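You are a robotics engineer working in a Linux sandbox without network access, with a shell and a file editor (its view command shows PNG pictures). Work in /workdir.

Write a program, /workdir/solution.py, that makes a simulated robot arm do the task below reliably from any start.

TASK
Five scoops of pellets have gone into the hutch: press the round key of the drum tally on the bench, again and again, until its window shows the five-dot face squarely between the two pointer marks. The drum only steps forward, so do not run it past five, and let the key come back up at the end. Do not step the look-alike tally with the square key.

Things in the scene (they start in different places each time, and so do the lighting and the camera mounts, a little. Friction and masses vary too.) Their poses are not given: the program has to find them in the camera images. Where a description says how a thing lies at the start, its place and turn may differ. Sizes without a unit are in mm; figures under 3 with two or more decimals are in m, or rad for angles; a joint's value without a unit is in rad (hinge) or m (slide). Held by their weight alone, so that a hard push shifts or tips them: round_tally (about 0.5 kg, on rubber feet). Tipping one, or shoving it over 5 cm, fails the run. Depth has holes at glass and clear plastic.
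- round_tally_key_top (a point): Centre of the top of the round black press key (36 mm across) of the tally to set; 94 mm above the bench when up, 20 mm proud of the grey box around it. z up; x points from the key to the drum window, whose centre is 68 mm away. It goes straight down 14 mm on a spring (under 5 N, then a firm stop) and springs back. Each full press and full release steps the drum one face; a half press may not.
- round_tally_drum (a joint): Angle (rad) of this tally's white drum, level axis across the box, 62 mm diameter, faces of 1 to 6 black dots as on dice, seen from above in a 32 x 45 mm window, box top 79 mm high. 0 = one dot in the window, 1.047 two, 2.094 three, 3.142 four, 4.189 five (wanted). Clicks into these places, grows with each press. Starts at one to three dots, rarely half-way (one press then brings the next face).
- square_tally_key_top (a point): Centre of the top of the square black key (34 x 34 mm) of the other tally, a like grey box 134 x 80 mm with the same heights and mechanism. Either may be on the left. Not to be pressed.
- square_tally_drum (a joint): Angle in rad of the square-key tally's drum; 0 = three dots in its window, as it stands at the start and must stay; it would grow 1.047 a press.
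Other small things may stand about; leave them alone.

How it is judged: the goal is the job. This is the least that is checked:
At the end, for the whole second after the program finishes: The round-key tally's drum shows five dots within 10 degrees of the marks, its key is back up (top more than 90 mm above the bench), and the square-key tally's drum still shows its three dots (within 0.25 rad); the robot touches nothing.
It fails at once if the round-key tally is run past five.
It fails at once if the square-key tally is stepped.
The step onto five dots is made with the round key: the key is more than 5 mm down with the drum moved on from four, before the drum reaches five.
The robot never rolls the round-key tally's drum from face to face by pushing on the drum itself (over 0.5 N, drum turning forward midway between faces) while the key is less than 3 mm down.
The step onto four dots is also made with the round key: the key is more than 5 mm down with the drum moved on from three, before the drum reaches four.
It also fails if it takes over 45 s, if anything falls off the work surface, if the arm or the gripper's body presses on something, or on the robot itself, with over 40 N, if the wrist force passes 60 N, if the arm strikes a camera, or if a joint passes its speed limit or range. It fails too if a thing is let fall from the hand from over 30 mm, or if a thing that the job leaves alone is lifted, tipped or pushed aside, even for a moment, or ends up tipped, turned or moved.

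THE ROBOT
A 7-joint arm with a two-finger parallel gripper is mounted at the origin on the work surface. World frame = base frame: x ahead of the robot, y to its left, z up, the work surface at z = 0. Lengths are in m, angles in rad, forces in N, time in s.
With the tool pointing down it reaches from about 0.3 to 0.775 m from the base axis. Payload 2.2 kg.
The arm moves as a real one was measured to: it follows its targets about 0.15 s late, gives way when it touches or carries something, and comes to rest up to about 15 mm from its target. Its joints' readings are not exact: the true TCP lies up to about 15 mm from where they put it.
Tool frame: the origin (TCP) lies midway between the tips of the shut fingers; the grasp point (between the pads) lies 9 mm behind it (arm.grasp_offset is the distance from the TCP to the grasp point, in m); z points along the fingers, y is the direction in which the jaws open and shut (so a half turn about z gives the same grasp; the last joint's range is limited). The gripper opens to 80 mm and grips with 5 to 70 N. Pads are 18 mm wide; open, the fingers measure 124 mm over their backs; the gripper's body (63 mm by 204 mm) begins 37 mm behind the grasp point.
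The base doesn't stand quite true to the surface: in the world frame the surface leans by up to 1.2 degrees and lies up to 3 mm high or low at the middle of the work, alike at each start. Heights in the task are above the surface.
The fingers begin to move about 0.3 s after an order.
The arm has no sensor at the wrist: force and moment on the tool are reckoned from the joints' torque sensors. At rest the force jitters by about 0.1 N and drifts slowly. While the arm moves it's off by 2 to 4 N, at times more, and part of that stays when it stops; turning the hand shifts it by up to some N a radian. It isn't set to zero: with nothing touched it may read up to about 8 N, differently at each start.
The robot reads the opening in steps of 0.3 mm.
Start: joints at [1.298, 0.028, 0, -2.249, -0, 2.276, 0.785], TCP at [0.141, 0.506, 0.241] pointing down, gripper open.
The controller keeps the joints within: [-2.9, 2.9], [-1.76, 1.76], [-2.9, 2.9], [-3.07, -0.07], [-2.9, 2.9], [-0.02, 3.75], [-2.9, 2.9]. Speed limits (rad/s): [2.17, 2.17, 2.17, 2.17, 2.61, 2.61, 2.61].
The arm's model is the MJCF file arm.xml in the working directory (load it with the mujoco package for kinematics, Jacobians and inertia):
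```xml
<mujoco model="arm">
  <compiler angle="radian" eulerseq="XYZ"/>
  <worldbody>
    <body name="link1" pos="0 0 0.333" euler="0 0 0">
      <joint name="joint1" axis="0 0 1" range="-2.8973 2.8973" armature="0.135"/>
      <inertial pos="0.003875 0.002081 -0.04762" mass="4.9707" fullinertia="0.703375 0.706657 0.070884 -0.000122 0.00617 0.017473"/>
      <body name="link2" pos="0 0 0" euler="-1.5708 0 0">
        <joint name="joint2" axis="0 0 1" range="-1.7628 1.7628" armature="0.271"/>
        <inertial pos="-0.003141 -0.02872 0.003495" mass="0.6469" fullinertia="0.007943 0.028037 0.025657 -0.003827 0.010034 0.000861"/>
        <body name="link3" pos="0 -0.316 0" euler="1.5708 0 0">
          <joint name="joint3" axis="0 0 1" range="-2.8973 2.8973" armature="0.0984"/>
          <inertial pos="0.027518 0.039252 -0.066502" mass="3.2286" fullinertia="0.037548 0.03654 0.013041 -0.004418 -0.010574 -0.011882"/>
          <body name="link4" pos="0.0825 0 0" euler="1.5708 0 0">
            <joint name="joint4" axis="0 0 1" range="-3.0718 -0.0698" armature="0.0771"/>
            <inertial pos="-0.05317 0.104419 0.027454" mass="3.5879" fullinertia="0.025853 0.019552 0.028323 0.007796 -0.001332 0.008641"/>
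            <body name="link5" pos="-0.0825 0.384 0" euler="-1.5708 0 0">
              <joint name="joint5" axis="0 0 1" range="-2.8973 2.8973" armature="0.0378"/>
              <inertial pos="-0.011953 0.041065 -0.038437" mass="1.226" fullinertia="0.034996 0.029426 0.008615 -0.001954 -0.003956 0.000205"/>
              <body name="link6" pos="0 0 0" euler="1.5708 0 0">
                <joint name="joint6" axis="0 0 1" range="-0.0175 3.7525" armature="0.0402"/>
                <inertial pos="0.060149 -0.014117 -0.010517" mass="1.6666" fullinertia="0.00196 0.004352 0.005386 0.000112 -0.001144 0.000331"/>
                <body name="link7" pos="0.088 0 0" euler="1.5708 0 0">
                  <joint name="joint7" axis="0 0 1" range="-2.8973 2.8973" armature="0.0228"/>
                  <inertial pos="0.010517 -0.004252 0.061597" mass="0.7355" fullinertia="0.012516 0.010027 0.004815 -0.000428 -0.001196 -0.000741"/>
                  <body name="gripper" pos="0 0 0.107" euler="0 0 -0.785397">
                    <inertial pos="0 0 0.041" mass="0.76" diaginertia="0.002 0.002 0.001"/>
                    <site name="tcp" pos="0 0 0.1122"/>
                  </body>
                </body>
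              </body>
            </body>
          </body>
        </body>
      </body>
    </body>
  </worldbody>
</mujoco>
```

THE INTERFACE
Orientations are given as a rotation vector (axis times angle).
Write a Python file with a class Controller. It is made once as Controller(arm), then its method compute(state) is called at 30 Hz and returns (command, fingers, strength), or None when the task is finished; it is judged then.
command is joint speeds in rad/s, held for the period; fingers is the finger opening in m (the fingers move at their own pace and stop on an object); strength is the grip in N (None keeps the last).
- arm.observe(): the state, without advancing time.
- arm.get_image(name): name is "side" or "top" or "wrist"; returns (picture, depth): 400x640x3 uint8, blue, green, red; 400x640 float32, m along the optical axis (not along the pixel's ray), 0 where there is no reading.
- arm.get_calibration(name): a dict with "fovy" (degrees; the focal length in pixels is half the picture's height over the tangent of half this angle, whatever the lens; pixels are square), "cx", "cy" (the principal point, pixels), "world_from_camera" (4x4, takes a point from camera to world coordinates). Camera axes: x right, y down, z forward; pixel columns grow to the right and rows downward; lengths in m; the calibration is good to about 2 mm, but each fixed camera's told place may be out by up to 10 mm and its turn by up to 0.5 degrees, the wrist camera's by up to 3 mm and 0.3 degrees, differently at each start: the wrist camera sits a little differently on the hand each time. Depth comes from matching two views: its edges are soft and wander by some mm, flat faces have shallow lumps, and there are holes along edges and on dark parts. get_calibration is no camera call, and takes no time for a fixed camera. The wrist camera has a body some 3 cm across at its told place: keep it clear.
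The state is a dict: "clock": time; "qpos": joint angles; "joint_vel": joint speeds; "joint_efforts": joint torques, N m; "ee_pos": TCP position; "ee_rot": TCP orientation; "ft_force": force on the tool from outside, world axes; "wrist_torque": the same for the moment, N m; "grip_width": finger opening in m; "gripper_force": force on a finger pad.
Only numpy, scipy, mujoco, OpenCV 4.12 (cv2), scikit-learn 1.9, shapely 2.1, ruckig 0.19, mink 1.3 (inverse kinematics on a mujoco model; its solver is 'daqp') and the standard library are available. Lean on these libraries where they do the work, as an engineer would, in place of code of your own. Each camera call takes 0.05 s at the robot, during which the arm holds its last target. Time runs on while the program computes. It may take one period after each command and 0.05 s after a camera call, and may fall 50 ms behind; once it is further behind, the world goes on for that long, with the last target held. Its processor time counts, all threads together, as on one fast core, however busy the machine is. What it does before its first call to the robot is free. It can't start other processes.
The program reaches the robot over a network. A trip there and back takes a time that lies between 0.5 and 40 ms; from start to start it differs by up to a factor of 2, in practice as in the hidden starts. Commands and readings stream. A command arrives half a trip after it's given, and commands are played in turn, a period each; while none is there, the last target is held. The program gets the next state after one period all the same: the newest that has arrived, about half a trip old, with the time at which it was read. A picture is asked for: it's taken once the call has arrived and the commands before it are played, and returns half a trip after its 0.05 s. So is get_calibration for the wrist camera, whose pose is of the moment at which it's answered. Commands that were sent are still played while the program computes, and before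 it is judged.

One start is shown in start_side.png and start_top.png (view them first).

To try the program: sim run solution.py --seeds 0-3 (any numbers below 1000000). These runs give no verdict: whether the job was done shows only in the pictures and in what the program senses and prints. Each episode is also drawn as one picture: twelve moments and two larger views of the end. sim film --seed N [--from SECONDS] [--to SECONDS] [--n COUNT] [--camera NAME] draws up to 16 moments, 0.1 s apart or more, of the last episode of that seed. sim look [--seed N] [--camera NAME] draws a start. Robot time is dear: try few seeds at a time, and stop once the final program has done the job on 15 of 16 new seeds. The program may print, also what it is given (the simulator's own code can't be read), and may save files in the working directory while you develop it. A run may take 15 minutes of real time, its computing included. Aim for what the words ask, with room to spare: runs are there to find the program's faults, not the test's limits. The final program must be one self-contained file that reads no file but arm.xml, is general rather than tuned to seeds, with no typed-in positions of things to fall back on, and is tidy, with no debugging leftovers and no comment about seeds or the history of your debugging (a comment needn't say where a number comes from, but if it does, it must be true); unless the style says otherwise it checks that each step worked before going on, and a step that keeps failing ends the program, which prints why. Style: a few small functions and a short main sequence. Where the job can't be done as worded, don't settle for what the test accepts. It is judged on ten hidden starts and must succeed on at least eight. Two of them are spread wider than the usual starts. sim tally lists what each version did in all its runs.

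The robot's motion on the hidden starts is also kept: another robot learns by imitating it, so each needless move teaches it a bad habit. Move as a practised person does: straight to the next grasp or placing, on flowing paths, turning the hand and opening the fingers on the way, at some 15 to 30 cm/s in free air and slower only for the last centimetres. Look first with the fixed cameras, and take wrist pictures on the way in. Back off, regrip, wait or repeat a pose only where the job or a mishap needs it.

View /workdir/start_side.png

View /workdir/start_top.png

```bash
cd /workdir; ls -la; sim --help; sim run --help; sim look --help; sim film --help; nproc
```

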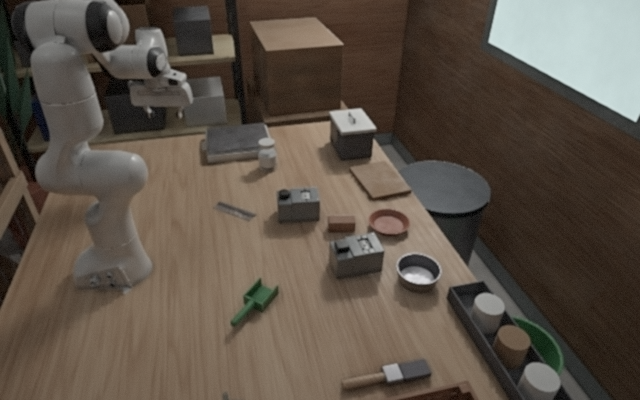

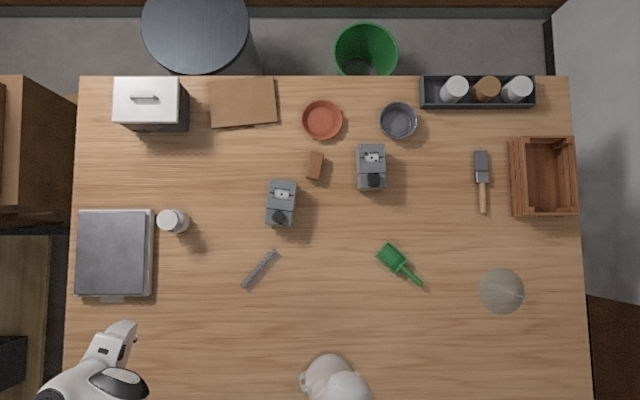

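```text
total 668
drwxr-xr-x  3 agent agent   4096 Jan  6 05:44 .
drwxr-xr-x 23 root  root    4096 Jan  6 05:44 ..
-rw-r--r--  1 agent agent   2543 Jan  1  1970 arm.xml
drwxr-xr-x  2 agent agent   4096 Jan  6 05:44 pics
-rw-r--r--  1 agent agent 343549 Jan  1  1970 start_side.png
-rw-r--r--  1 agent agent 323406 Jan  1  1970 start_top.png
usage: sim [-h] {run,look,film,tally} ...

positional arguments:
  {run,look,film,tally}

options:
  -h, --help            show this help message and exit
usage: sim run [-h] [--seeds SEEDS] [--film] program

positional arguments:
  program

options:
  -h, --help     show this help message and exit
  --seeds SEEDS
  --film
usage: sim look [-h] [--seed SEED] [--camera CAMERA]

options:
  -h, --help       show this help message and exit
  --seed SEED
  --camera CAMERA
usage: sim film [-h] [--seed SEED] [--from START] [--to STOP] [--n N]
                [--camera CAMERA]

options:
  -h, --help       show this help message and exit
  --seed SEED
  --from START
  --to STOP
  --n N
  --camera CAMERA
4
```

```bash
cd /workdir; mkdir -p d; cat > probe.py <<'E'
import numpy as np, pickle, time, os
class Controller:
    def __init__(s, arm):
        o={'state':arm.observe()}
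        for n in ('top','side','wrist'):
            o[n]=(arm.get_image(n), arm.get_calibration(n))
            print(n,o[n][1])
        print(o['state'], [a for a in dir(arm) if a[0]!='_'])
        k=len(os.listdir('d'))
        pickle.dump(o,open('d/p%d_%d.pkl'%(k,time.time_ns()%100000),'wb'))
    def compute(s,st): return None
E
sim run probe.py --seeds 0-5; ls d pics
```

```text
seed 0: ran (1.47 s)
  peaks (forces smoothed over 0.04 s; joint_speed as a share of its limit): {'wrist_N': 0.06, 'joint_speed': 0.0}
  printed:
    top {'fovy': 53.98216061116939, 'cx': 317.1605728837153, 'cy': 193.21090976876712, 'world_from_camera': array([[ 0.0082178 , -0.99434656,  0.10586499,  0.41966796],
           [-0.99995722, -0.00862108, -0.00335229,  0.04917123],
           [ 0.00424601, -0.10583291, -0.99437486,  1.25595088],
           [ 0.        ,  0.        ,  0.        ,  1.        ]])}
    side {'fovy': 47.599207957575814, 'cx': 311.8272284428901, 'cy': 203.15757463776498, 'world_from_camera': array([[ 0.96852393, -0.16562168,  0.18582481,  0.28369792],
           [-0.24741015, -0.55839581,  0.79182216, -1.04264942],
           [-0.02737912, -0.81287365, -0.58179619,  0.90127629],
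           [ 0.        ,  0.        ,  0.        ,  1.        ]])}
    wrist {'fovy': 64.0502348067685, 'cx': 316.516746384199, 'cy': 202.75174865036405, 'world_from_camera': array([[ 9.62988082e-01, -2.50376656e-01, -9.98272765e-02,
             1.48125120e-01],
           [-2.69542727e-01, -8.95633036e-01, -3.53819421e-01,
             5.85740578e-01],
           [-8.20483458e-04,  3.67631602e-01, -9.29971146e-01,
             3.32144193e-01],
           [ 0.00000000e+00,  0.00000000e+00,  0.00000000e+00,
             1.00000000e+00]])}
    {'clock': 0.0, 'qpos': array([ 1.29789514e+00,  3.29066051e-02,  1.53492473e-04, -2.24805335e+00,
           -6.14889933e-07,  2.27628899e+00,  7.85410872e-01]), 'joint_vel': array([-0.00103304, -0.00020486, -0.0010306 , -0.00016853,  0.00061755,
            0.00194781, -0.0001028 ]), 'joint_efforts': array([  0.30383588, -31.38526445,   0.39054714,  21.73537088,
             0.6688741 ,   2.21136168,  -0.13318018]), 'ee_pos': array([0.14136511, 0.50538477, 0.23871021]), 'ee_rot': array([ 2.50058708,  1.89708373, -0.00584438]), 'ft_force': array([ 1.55274159,  1.36211696, -2.1780611 ]), 'wrist_torque': array([ 0.18085357, -0.36290571, -0.09953544]), 'gripper_force': 0.0, 'grip_width': 0.08057500000000001} ['Unreachable', 'get_calibration', 'get_image', 'grasp_offset', 'observe']
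seed 1: ran (1.47 s)
  peaks (forces smoothed over 0.04 s; joint_speed as a share of its limit): {'wrist_N': 0.06, 'joint_speed': 0.0}
  printed:
    top {'fovy': 53.98216061116939, 'cx': 317.1605728837153, 'cy': 193.21090976876712, 'world_from_camera': array([[ 0.01475917, -0.99379584,  0.11023606,  0.41378781],
           [-0.99950198, -0.01773886, -0.02609841,  0.07125314],
           [ 0.02789195, -0.10979597, -0.99356272,  1.2346333 ],
           [ 0.        ,  0.        ,  0.        ,  1.        ]])}
    side {'fovy': 47.599207957575814, 'cx': 311.8272284428901, 'cy': 203.15757463776498, 'world_from_camera': array([[ 0.97591034, -0.1409595 ,  0.16652155,  0.30023546],
           [-0.21725956, -0.55816137,  0.80078347, -1.04564896],
           [-0.01993214, -0.81767127, -0.57534025,  0.89736659],
           [ 0.        ,  0.        ,  0.        ,  1.        ]])}
    wrist {'fovy': 64.0502348067685, 'cx': 316.516746384199, 'cy': 202.75174865036405, 'world_from_camera': array([[ 9.62988077e-01, -2.50376727e-01, -9.98271394e-02,
             1.48129553e-01],
           [-2.69542743e-01, -8.95633005e-01, -3.53819489e-01,
             5.85739183e-01],
           [-8.20315326e-04,  3.67631630e-01, -9.29971135e-01,
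             3.32146316e-01],
           [ 0.00000000e+00,  0.00000000e+00,  0.00000000e+00,
             1.00000000e+00]])}
    {'clock': 0.0, 'qpos': array([ 1.29790224e+00,  3.29131053e-02,  1.43600946e-04, -2.24806041e+00,
            1.38873636e-06,  2.27630775e+00,  7.85396853e-01]), 'joint_vel': array([-0.00089389,  0.00014853,  0.00078492,  0.0006547 ,  0.000737  ,
            0.00122549,  0.00016983]), 'joint_efforts': array([-6.96623434e-02, -3.08570191e+01,  1.12999153e-02,  2.26789487e+01,
            4.37518518e-01,  2.91234253e+00, -1.26553380e-01]), 'ee_pos': array([0.14136651, 0.50538504, 0.23870538]), 'ee_rot': array([ 2.50058097,  1.89709864, -0.00583906]), 'ft_force': array([-0.24534596, -2.4551896 , -0.59284991]), 'wrist_torque': array([-0.10349586,  0.01895867, -0.08433732]), 'gripper_force': 0.0, 'grip_width': 0.08057500000000001} ['Unreachable', 'get_calibration', 'get_image', 'grasp_offset', 'observe']
seed 2: ran (1.46 s)
  peaks (forces smoothed over 0.04 s; joint_speed as a share of its limit): {'wrist_N': 0.06, 'joint_speed': 0.0}
  printed:
    top {'fovy': 53.98216061116939, 'cx': 317.1605728837153, 'cy': 193.21090976876712, 'world_from_camera': array([[ 0.00134401, -0.9944303 ,  0.10538769,  0.41519271],
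           [-0.9996368 ,  0.00150058,  0.0269077 ,  0.04070976],
           [-0.02691597, -0.10538558, -0.99406711,  1.24047886],
           [ 0.        ,  0.        ,  0.        ,  1.        ]])}
    side {'fovy': 47.599207957575814, 'cx': 311.8272284428901, 'cy': 203.15757463776498, 'world_from_camera': array([[ 0.97498617, -0.11645839,  0.18931301,  0.28646337],
           [-0.22195946, -0.55483597,  0.80180487, -1.0322313 ],
           [ 0.01166076, -0.82376847, -0.56680644,  0.90632105],
           [ 0.        ,  0.        ,  0.        ,  1.        ]])}
    wrist {'fovy': 64.0502348067685, 'cx': 316.516746384199, 'cy': 202.75174865036405, 'world_from_camera': array([[ 9.62988082e-01, -2.50376656e-01, -9.98272765e-02,
             1.48137543e-01],
           [-2.69542727e-01, -8.95633036e-01, -3.53819421e-01,
             5.85736625e-01],
           [-8.20483458e-04,  3.67631602e-01, -9.29971146e-01,
             3.32150399e-01],
           [ 0.00000000e+00,  0.00000000e+00,  0.00000000e+00,
             1.00000000e+00]])}
    {'clock': 0.0, 'qpos': array([ 1.29791178e+00,  3.29133480e-02,  1.48162742e-04, -2.24805401e+00,
           -6.32805007e-06,  2.27631344e+00,  7.85401580e-01]), 'joint_vel': array([ 0.00051175,  0.00052821,  0.00032777, -0.00086227,  0.00061952,
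            0.00073995, -0.00012433]), 'joint_efforts': array([ -0.44872535, -31.61463527,  -0.38594609,  22.51356552,
             0.35239014,   2.66200469,  -0.05050987]), 'ee_pos': array([0.14136122, 0.5053905 , 0.23870851]), 'ee_rot': array([ 2.50056939,  1.89711822, -0.00581879]), 'ft_force': array([-0.13059799,  0.01538674, -2.1769671 ]), 'wrist_torque': array([ 0.0575299 ,  0.1599419 , -0.00643957]), 'gripper_force': 0.0, 'grip_width': 0.08057500000000001} ['Unreachable', 'get_calibration', 'get_image', 'grasp_offset', 'observe']
seed 3: ran (1.46 s)
  peaks (forces smoothed over 0.04 s; joint_speed as a share of its limit): {'wrist_N': 0.06, 'joint_speed': 0.0}
  printed:
    top {'fovy': 53.98216061116939, 'cx': 317.1605728837153, 'cy': 193.21090976876712, 'world_from_camera': array([[ 1.50540903e-02, -9.97735853e-01,  6.55480098e-02,
             4.44070277e-01],
           [-9.99884770e-01, -1.51498268e-02, -9.63717436e-04,
             3.75992451e-02],
           [ 1.95457643e-03, -6.55259488e-02, -9.97848951e-01,
             1.27216690e+00],
           [ 0.00000000e+00,  0.00000000e+00,  0.00000000e+00,
             1.00000000e+00]])}
    side {'fovy': 47.599207957575814, 'cx': 311.8272284428901, 'cy': 203.15757463776498, 'world_from_camera': array([[ 0.97814475, -0.12021598,  0.16964953,  0.30095056],
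           [-0.2079209 , -0.57070573,  0.79439529, -1.02833412],
           [ 0.00132096, -0.81230726, -0.58322823,  0.89565173],
           [ 0.        ,  0.        ,  0.        ,  1.        ]])}
    wrist {'fovy': 64.0502348067685, 'cx': 316.516746384199, 'cy': 202.75174865036405, 'world_from_camera': array([[ 9.62988082e-01, -2.50376656e-01, -9.98272765e-02,
             1.48128505e-01],
           [-2.69542727e-01, -8.95633036e-01, -3.53819421e-01,
             5.85738063e-01],
           [-8.20483458e-04,  3.67631602e-01, -9.29971146e-01,
             3.32145489e-01],
           [ 0.00000000e+00,  0.00000000e+00,  0.00000000e+00,
             1.00000000e+00]])}
    {'clock': 0.0, 'qpos': array([ 1.29790490e+00,  3.29120718e-02,  1.41078505e-04, -2.24805482e+00,
            1.09348805e-05,  2.27630401e+00,  7.85403816e-01]), 'joint_vel': array([ 1.50331772e-05,  7.16017718e-04, -4.30297561e-04, -6.40707463e-04,
            1.58495290e-04, -7.58228143e-05, -2.48420396e-04]), 'joint_efforts': array([  0.04471121, -29.53550051,   0.10907485,  20.45917958,
             0.52936298,   2.11406122,  -0.0585415 ]), 'ee_pos': array([0.14136586, 0.50538684, 0.23870801]), 'ee_rot': array([ 2.50059925,  1.89708685, -0.00584224]), 'ft_force': array([0.99458027, 0.76249135, 1.59000697]), 'wrist_torque': array([ 0.10239522, -0.09797577, -0.03026636]), 'gripper_force': 0.0, 'grip_width': 0.08057500000000001} ['Unreachable', 'get_calibration', 'get_image', 'grasp_offset', 'observe']
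seed 4: ran (1.47 s)
  peaks (forces smoothed over 0.04 s; joint_speed as a share of its limit): {'wrist_N': 0.06, 'joint_speed': 0.0}
  printed:
    top {'fovy': 53.98216061116939, 'cx': 317.1605728837153, 'cy': 193.21090976876712, 'world_from_camera': array([[-2.98466135e-02, -9.94009394e-01,  1.05140404e-01,
             4.31599720e-01],
           [-9.99553759e-01,  2.95537606e-02, -4.34256566e-03,
             4.16042550e-02],
           [ 1.20925673e-03, -1.05223097e-01, -9.94447906e-01,
             1.25657265e+00],
           [ 0.00000000e+00,  0.00000000e+00,  0.00000000e+00,
             1.00000000e+00]])}
    side {'fovy': 47.599207957575814, 'cx': 311.8272284428901, 'cy': 203.15757463776498, 'world_from_camera': array([[ 0.96305141, -0.18038564,  0.19998248,  0.27656522],
           [-0.26758224, -0.5567239 ,  0.78642116, -1.03555216],
           [-0.03052405, -0.81087577, -0.58442174,  0.8958588 ],
           [ 0.        ,  0.        ,  0.        ,  1.        ]])}
    wrist {'fovy': 64.0502348067685, 'cx': 316.516746384199, 'cy': 202.75174865036405, 'world_from_camera': array([[ 9.62988082e-01, -2.50376656e-01, -9.98272765e-02,
             1.48128733e-01],
           [-2.69542727e-01, -8.95633036e-01, -3.53819421e-01,
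             5.85740123e-01],
           [-8.20483458e-04,  3.67631602e-01, -9.29971146e-01,
             3.32146208e-01],
           [ 0.00000000e+00,  0.00000000e+00,  0.00000000e+00,
             1.00000000e+00]])}
    {'clock': 0.0, 'qpos': array([ 1.29790391e+00,  3.29134039e-02,  1.46159859e-04, -2.24804913e+00,
            2.86828944e-06,  2.27630353e+00,  7.85388424e-01]), 'joint_vel': array([-3.56576937e-04, -2.33336156e-04, -6.79374321e-04,  5.59004202e-05,
            5.23460701e-04,  3.12558281e-04, -2.50887676e-04]), 'joint_efforts': array([ -1.72593407, -31.02927799,  -1.67290776,  22.63764811,
            -0.08722208,   2.99560093,  -0.25618625]), 'ee_pos': array([0.14136519, 0.50538919, 0.23870973]), 'ee_rot': array([ 2.50057391,  1.89711633, -0.00583177]), 'ft_force': array([-3.3445448 , -0.97699479, -0.61088235]), 'wrist_torque': array([-0.09825114,  0.50700268, -0.19058899]), 'gripper_force': 0.0, 'grip_width': 0.08057500000000001} ['Unreachable', 'get_calibration', 'get_image', 'grasp_offset', 'observe']
seed 5: ran (1.46 s)
  peaks (forces smoothed over 0.04 s; joint_speed as a share of its limit): {'wrist_N': 0.06, 'joint_speed': 0.0}
  printed:
    top {'fovy': 53.98216061116939, 'cx': 317.1605728837153, 'cy': 193.21090976876712, 'world_from_camera': array([[-0.00947653, -0.99522545,  0.09714161,  0.4201287 ],
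           [-0.9998966 ,  0.00838037, -0.01168599,  0.04915121],
           [ 0.01081611, -0.09724231, -0.99520196,  1.26555406],
           [ 0.        ,  0.        ,  0.        ,  1.        ]])}
    side {'fovy': 47.599207957575814, 'cx': 311.8272284428901, 'cy': 203.15757463776498, 'world_from_camera': array([[ 0.97512084, -0.145655  ,  0.16710463,  0.28826378],
           [-0.22036221, -0.55504351,  0.80210174, -1.0463857 ],
           [-0.02407979, -0.81896967, -0.57333135,  0.91804336],
           [ 0.        ,  0.        ,  0.        ,  1.        ]])}
    wrist {'fovy': 64.0502348067685, 'cx': 316.516746384199, 'cy': 202.75174865036405, 'world_from_camera': array([[ 9.62988082e-01, -2.50376656e-01, -9.98272765e-02,
             1.48134780e-01],
           [-2.69542727e-01, -8.95633036e-01, -3.53819421e-01,
             5.85737162e-01],
           [-8.20483458e-04,  3.67631602e-01, -9.29971146e-01,
             3.32148933e-01],
           [ 0.00000000e+00,  0.00000000e+00,  0.00000000e+00,
             1.00000000e+00]])}
    {'clock': 0.0, 'qpos': array([ 1.29790544e+00,  3.29058831e-02,  1.44315580e-04, -2.24806564e+00,
            4.21567798e-06,  2.27629462e+00,  7.85386276e-01]), 'joint_vel': array([-5.48187946e-04, -6.54282969e-04,  4.68655901e-05, -1.83360659e-04,
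            5.77945991e-04, -6.97002980e-04, -8.02609533e-04]), 'joint_efforts': array([ -0.60384376, -31.09884288,  -0.5298009 ,  22.56168019,
             0.69633658,   3.03678213,   0.20262821]), 'ee_pos': array([0.14136307, 0.5053815 , 0.23870577]), 'ee_rot': array([ 2.50056496,  1.89711143, -0.00585504]), 'ft_force': array([-0.36314428, -1.35658111, -0.50926279]), 'wrist_torque': array([-0.37375472,  0.01414568,  0.24263491]), 'gripper_force': 0.0, 'grip_width': 0.08057500000000001} ['Unreachable', 'get_calibration', 'get_image', 'grasp_offset', 'observe']
6 run
d:
p0_87981.pkl
p1_51328.pkl
p2_53005.pkl
p3_3738.pkl
p4_16093.pkl
p5_42787.pkl

pics:
```

```bash
cd /workdir; cat > v.py <<'E'
import pickle,glob,cv2,numpy as np
def cloud(dep,c):
    f=200/np.tan(np.radians(c['fovy'])/2); v,u=np.mgrid[:400,:640]
    P=np.stack([(u-c['cx'])/f*dep,(v-c['cy'])/f*dep,dep],-1); T=c['world_from_camera']
    return P@T[:3,:3].T+T[:3,3]
if __name__=='__main__':
  rows=[]
  for fn in sorted(glob.glob('d/p*.pkl')):
    o=pickle.load(open(fn,'rb')); (im,dep),c=o['top']
    z=cloud(dep,c)[...,2]; h=cv2.applyColorMap(np.clip((z+.02)/.13*255,0,255).astype('u1'),cv2.COLORMAP_JET); h[dep==0]=0
    rows.append(np.vstack([cv2.resize(a[90:290,190:470],None,fx=2.3,fy=2.3,interpolation=cv2.INTER_CUBIC if a is im else 0) for a in (im,h)]))
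  cv2.imwrite('a.png',np.vstack([np.hstack(rows[:3]),np.hstack(rows[3:6])]))
  cv2.imwrite('b.png',o['wrist'][0][0])
E
python v.py
```

View /workdir/a.png

View /workdir/b.png

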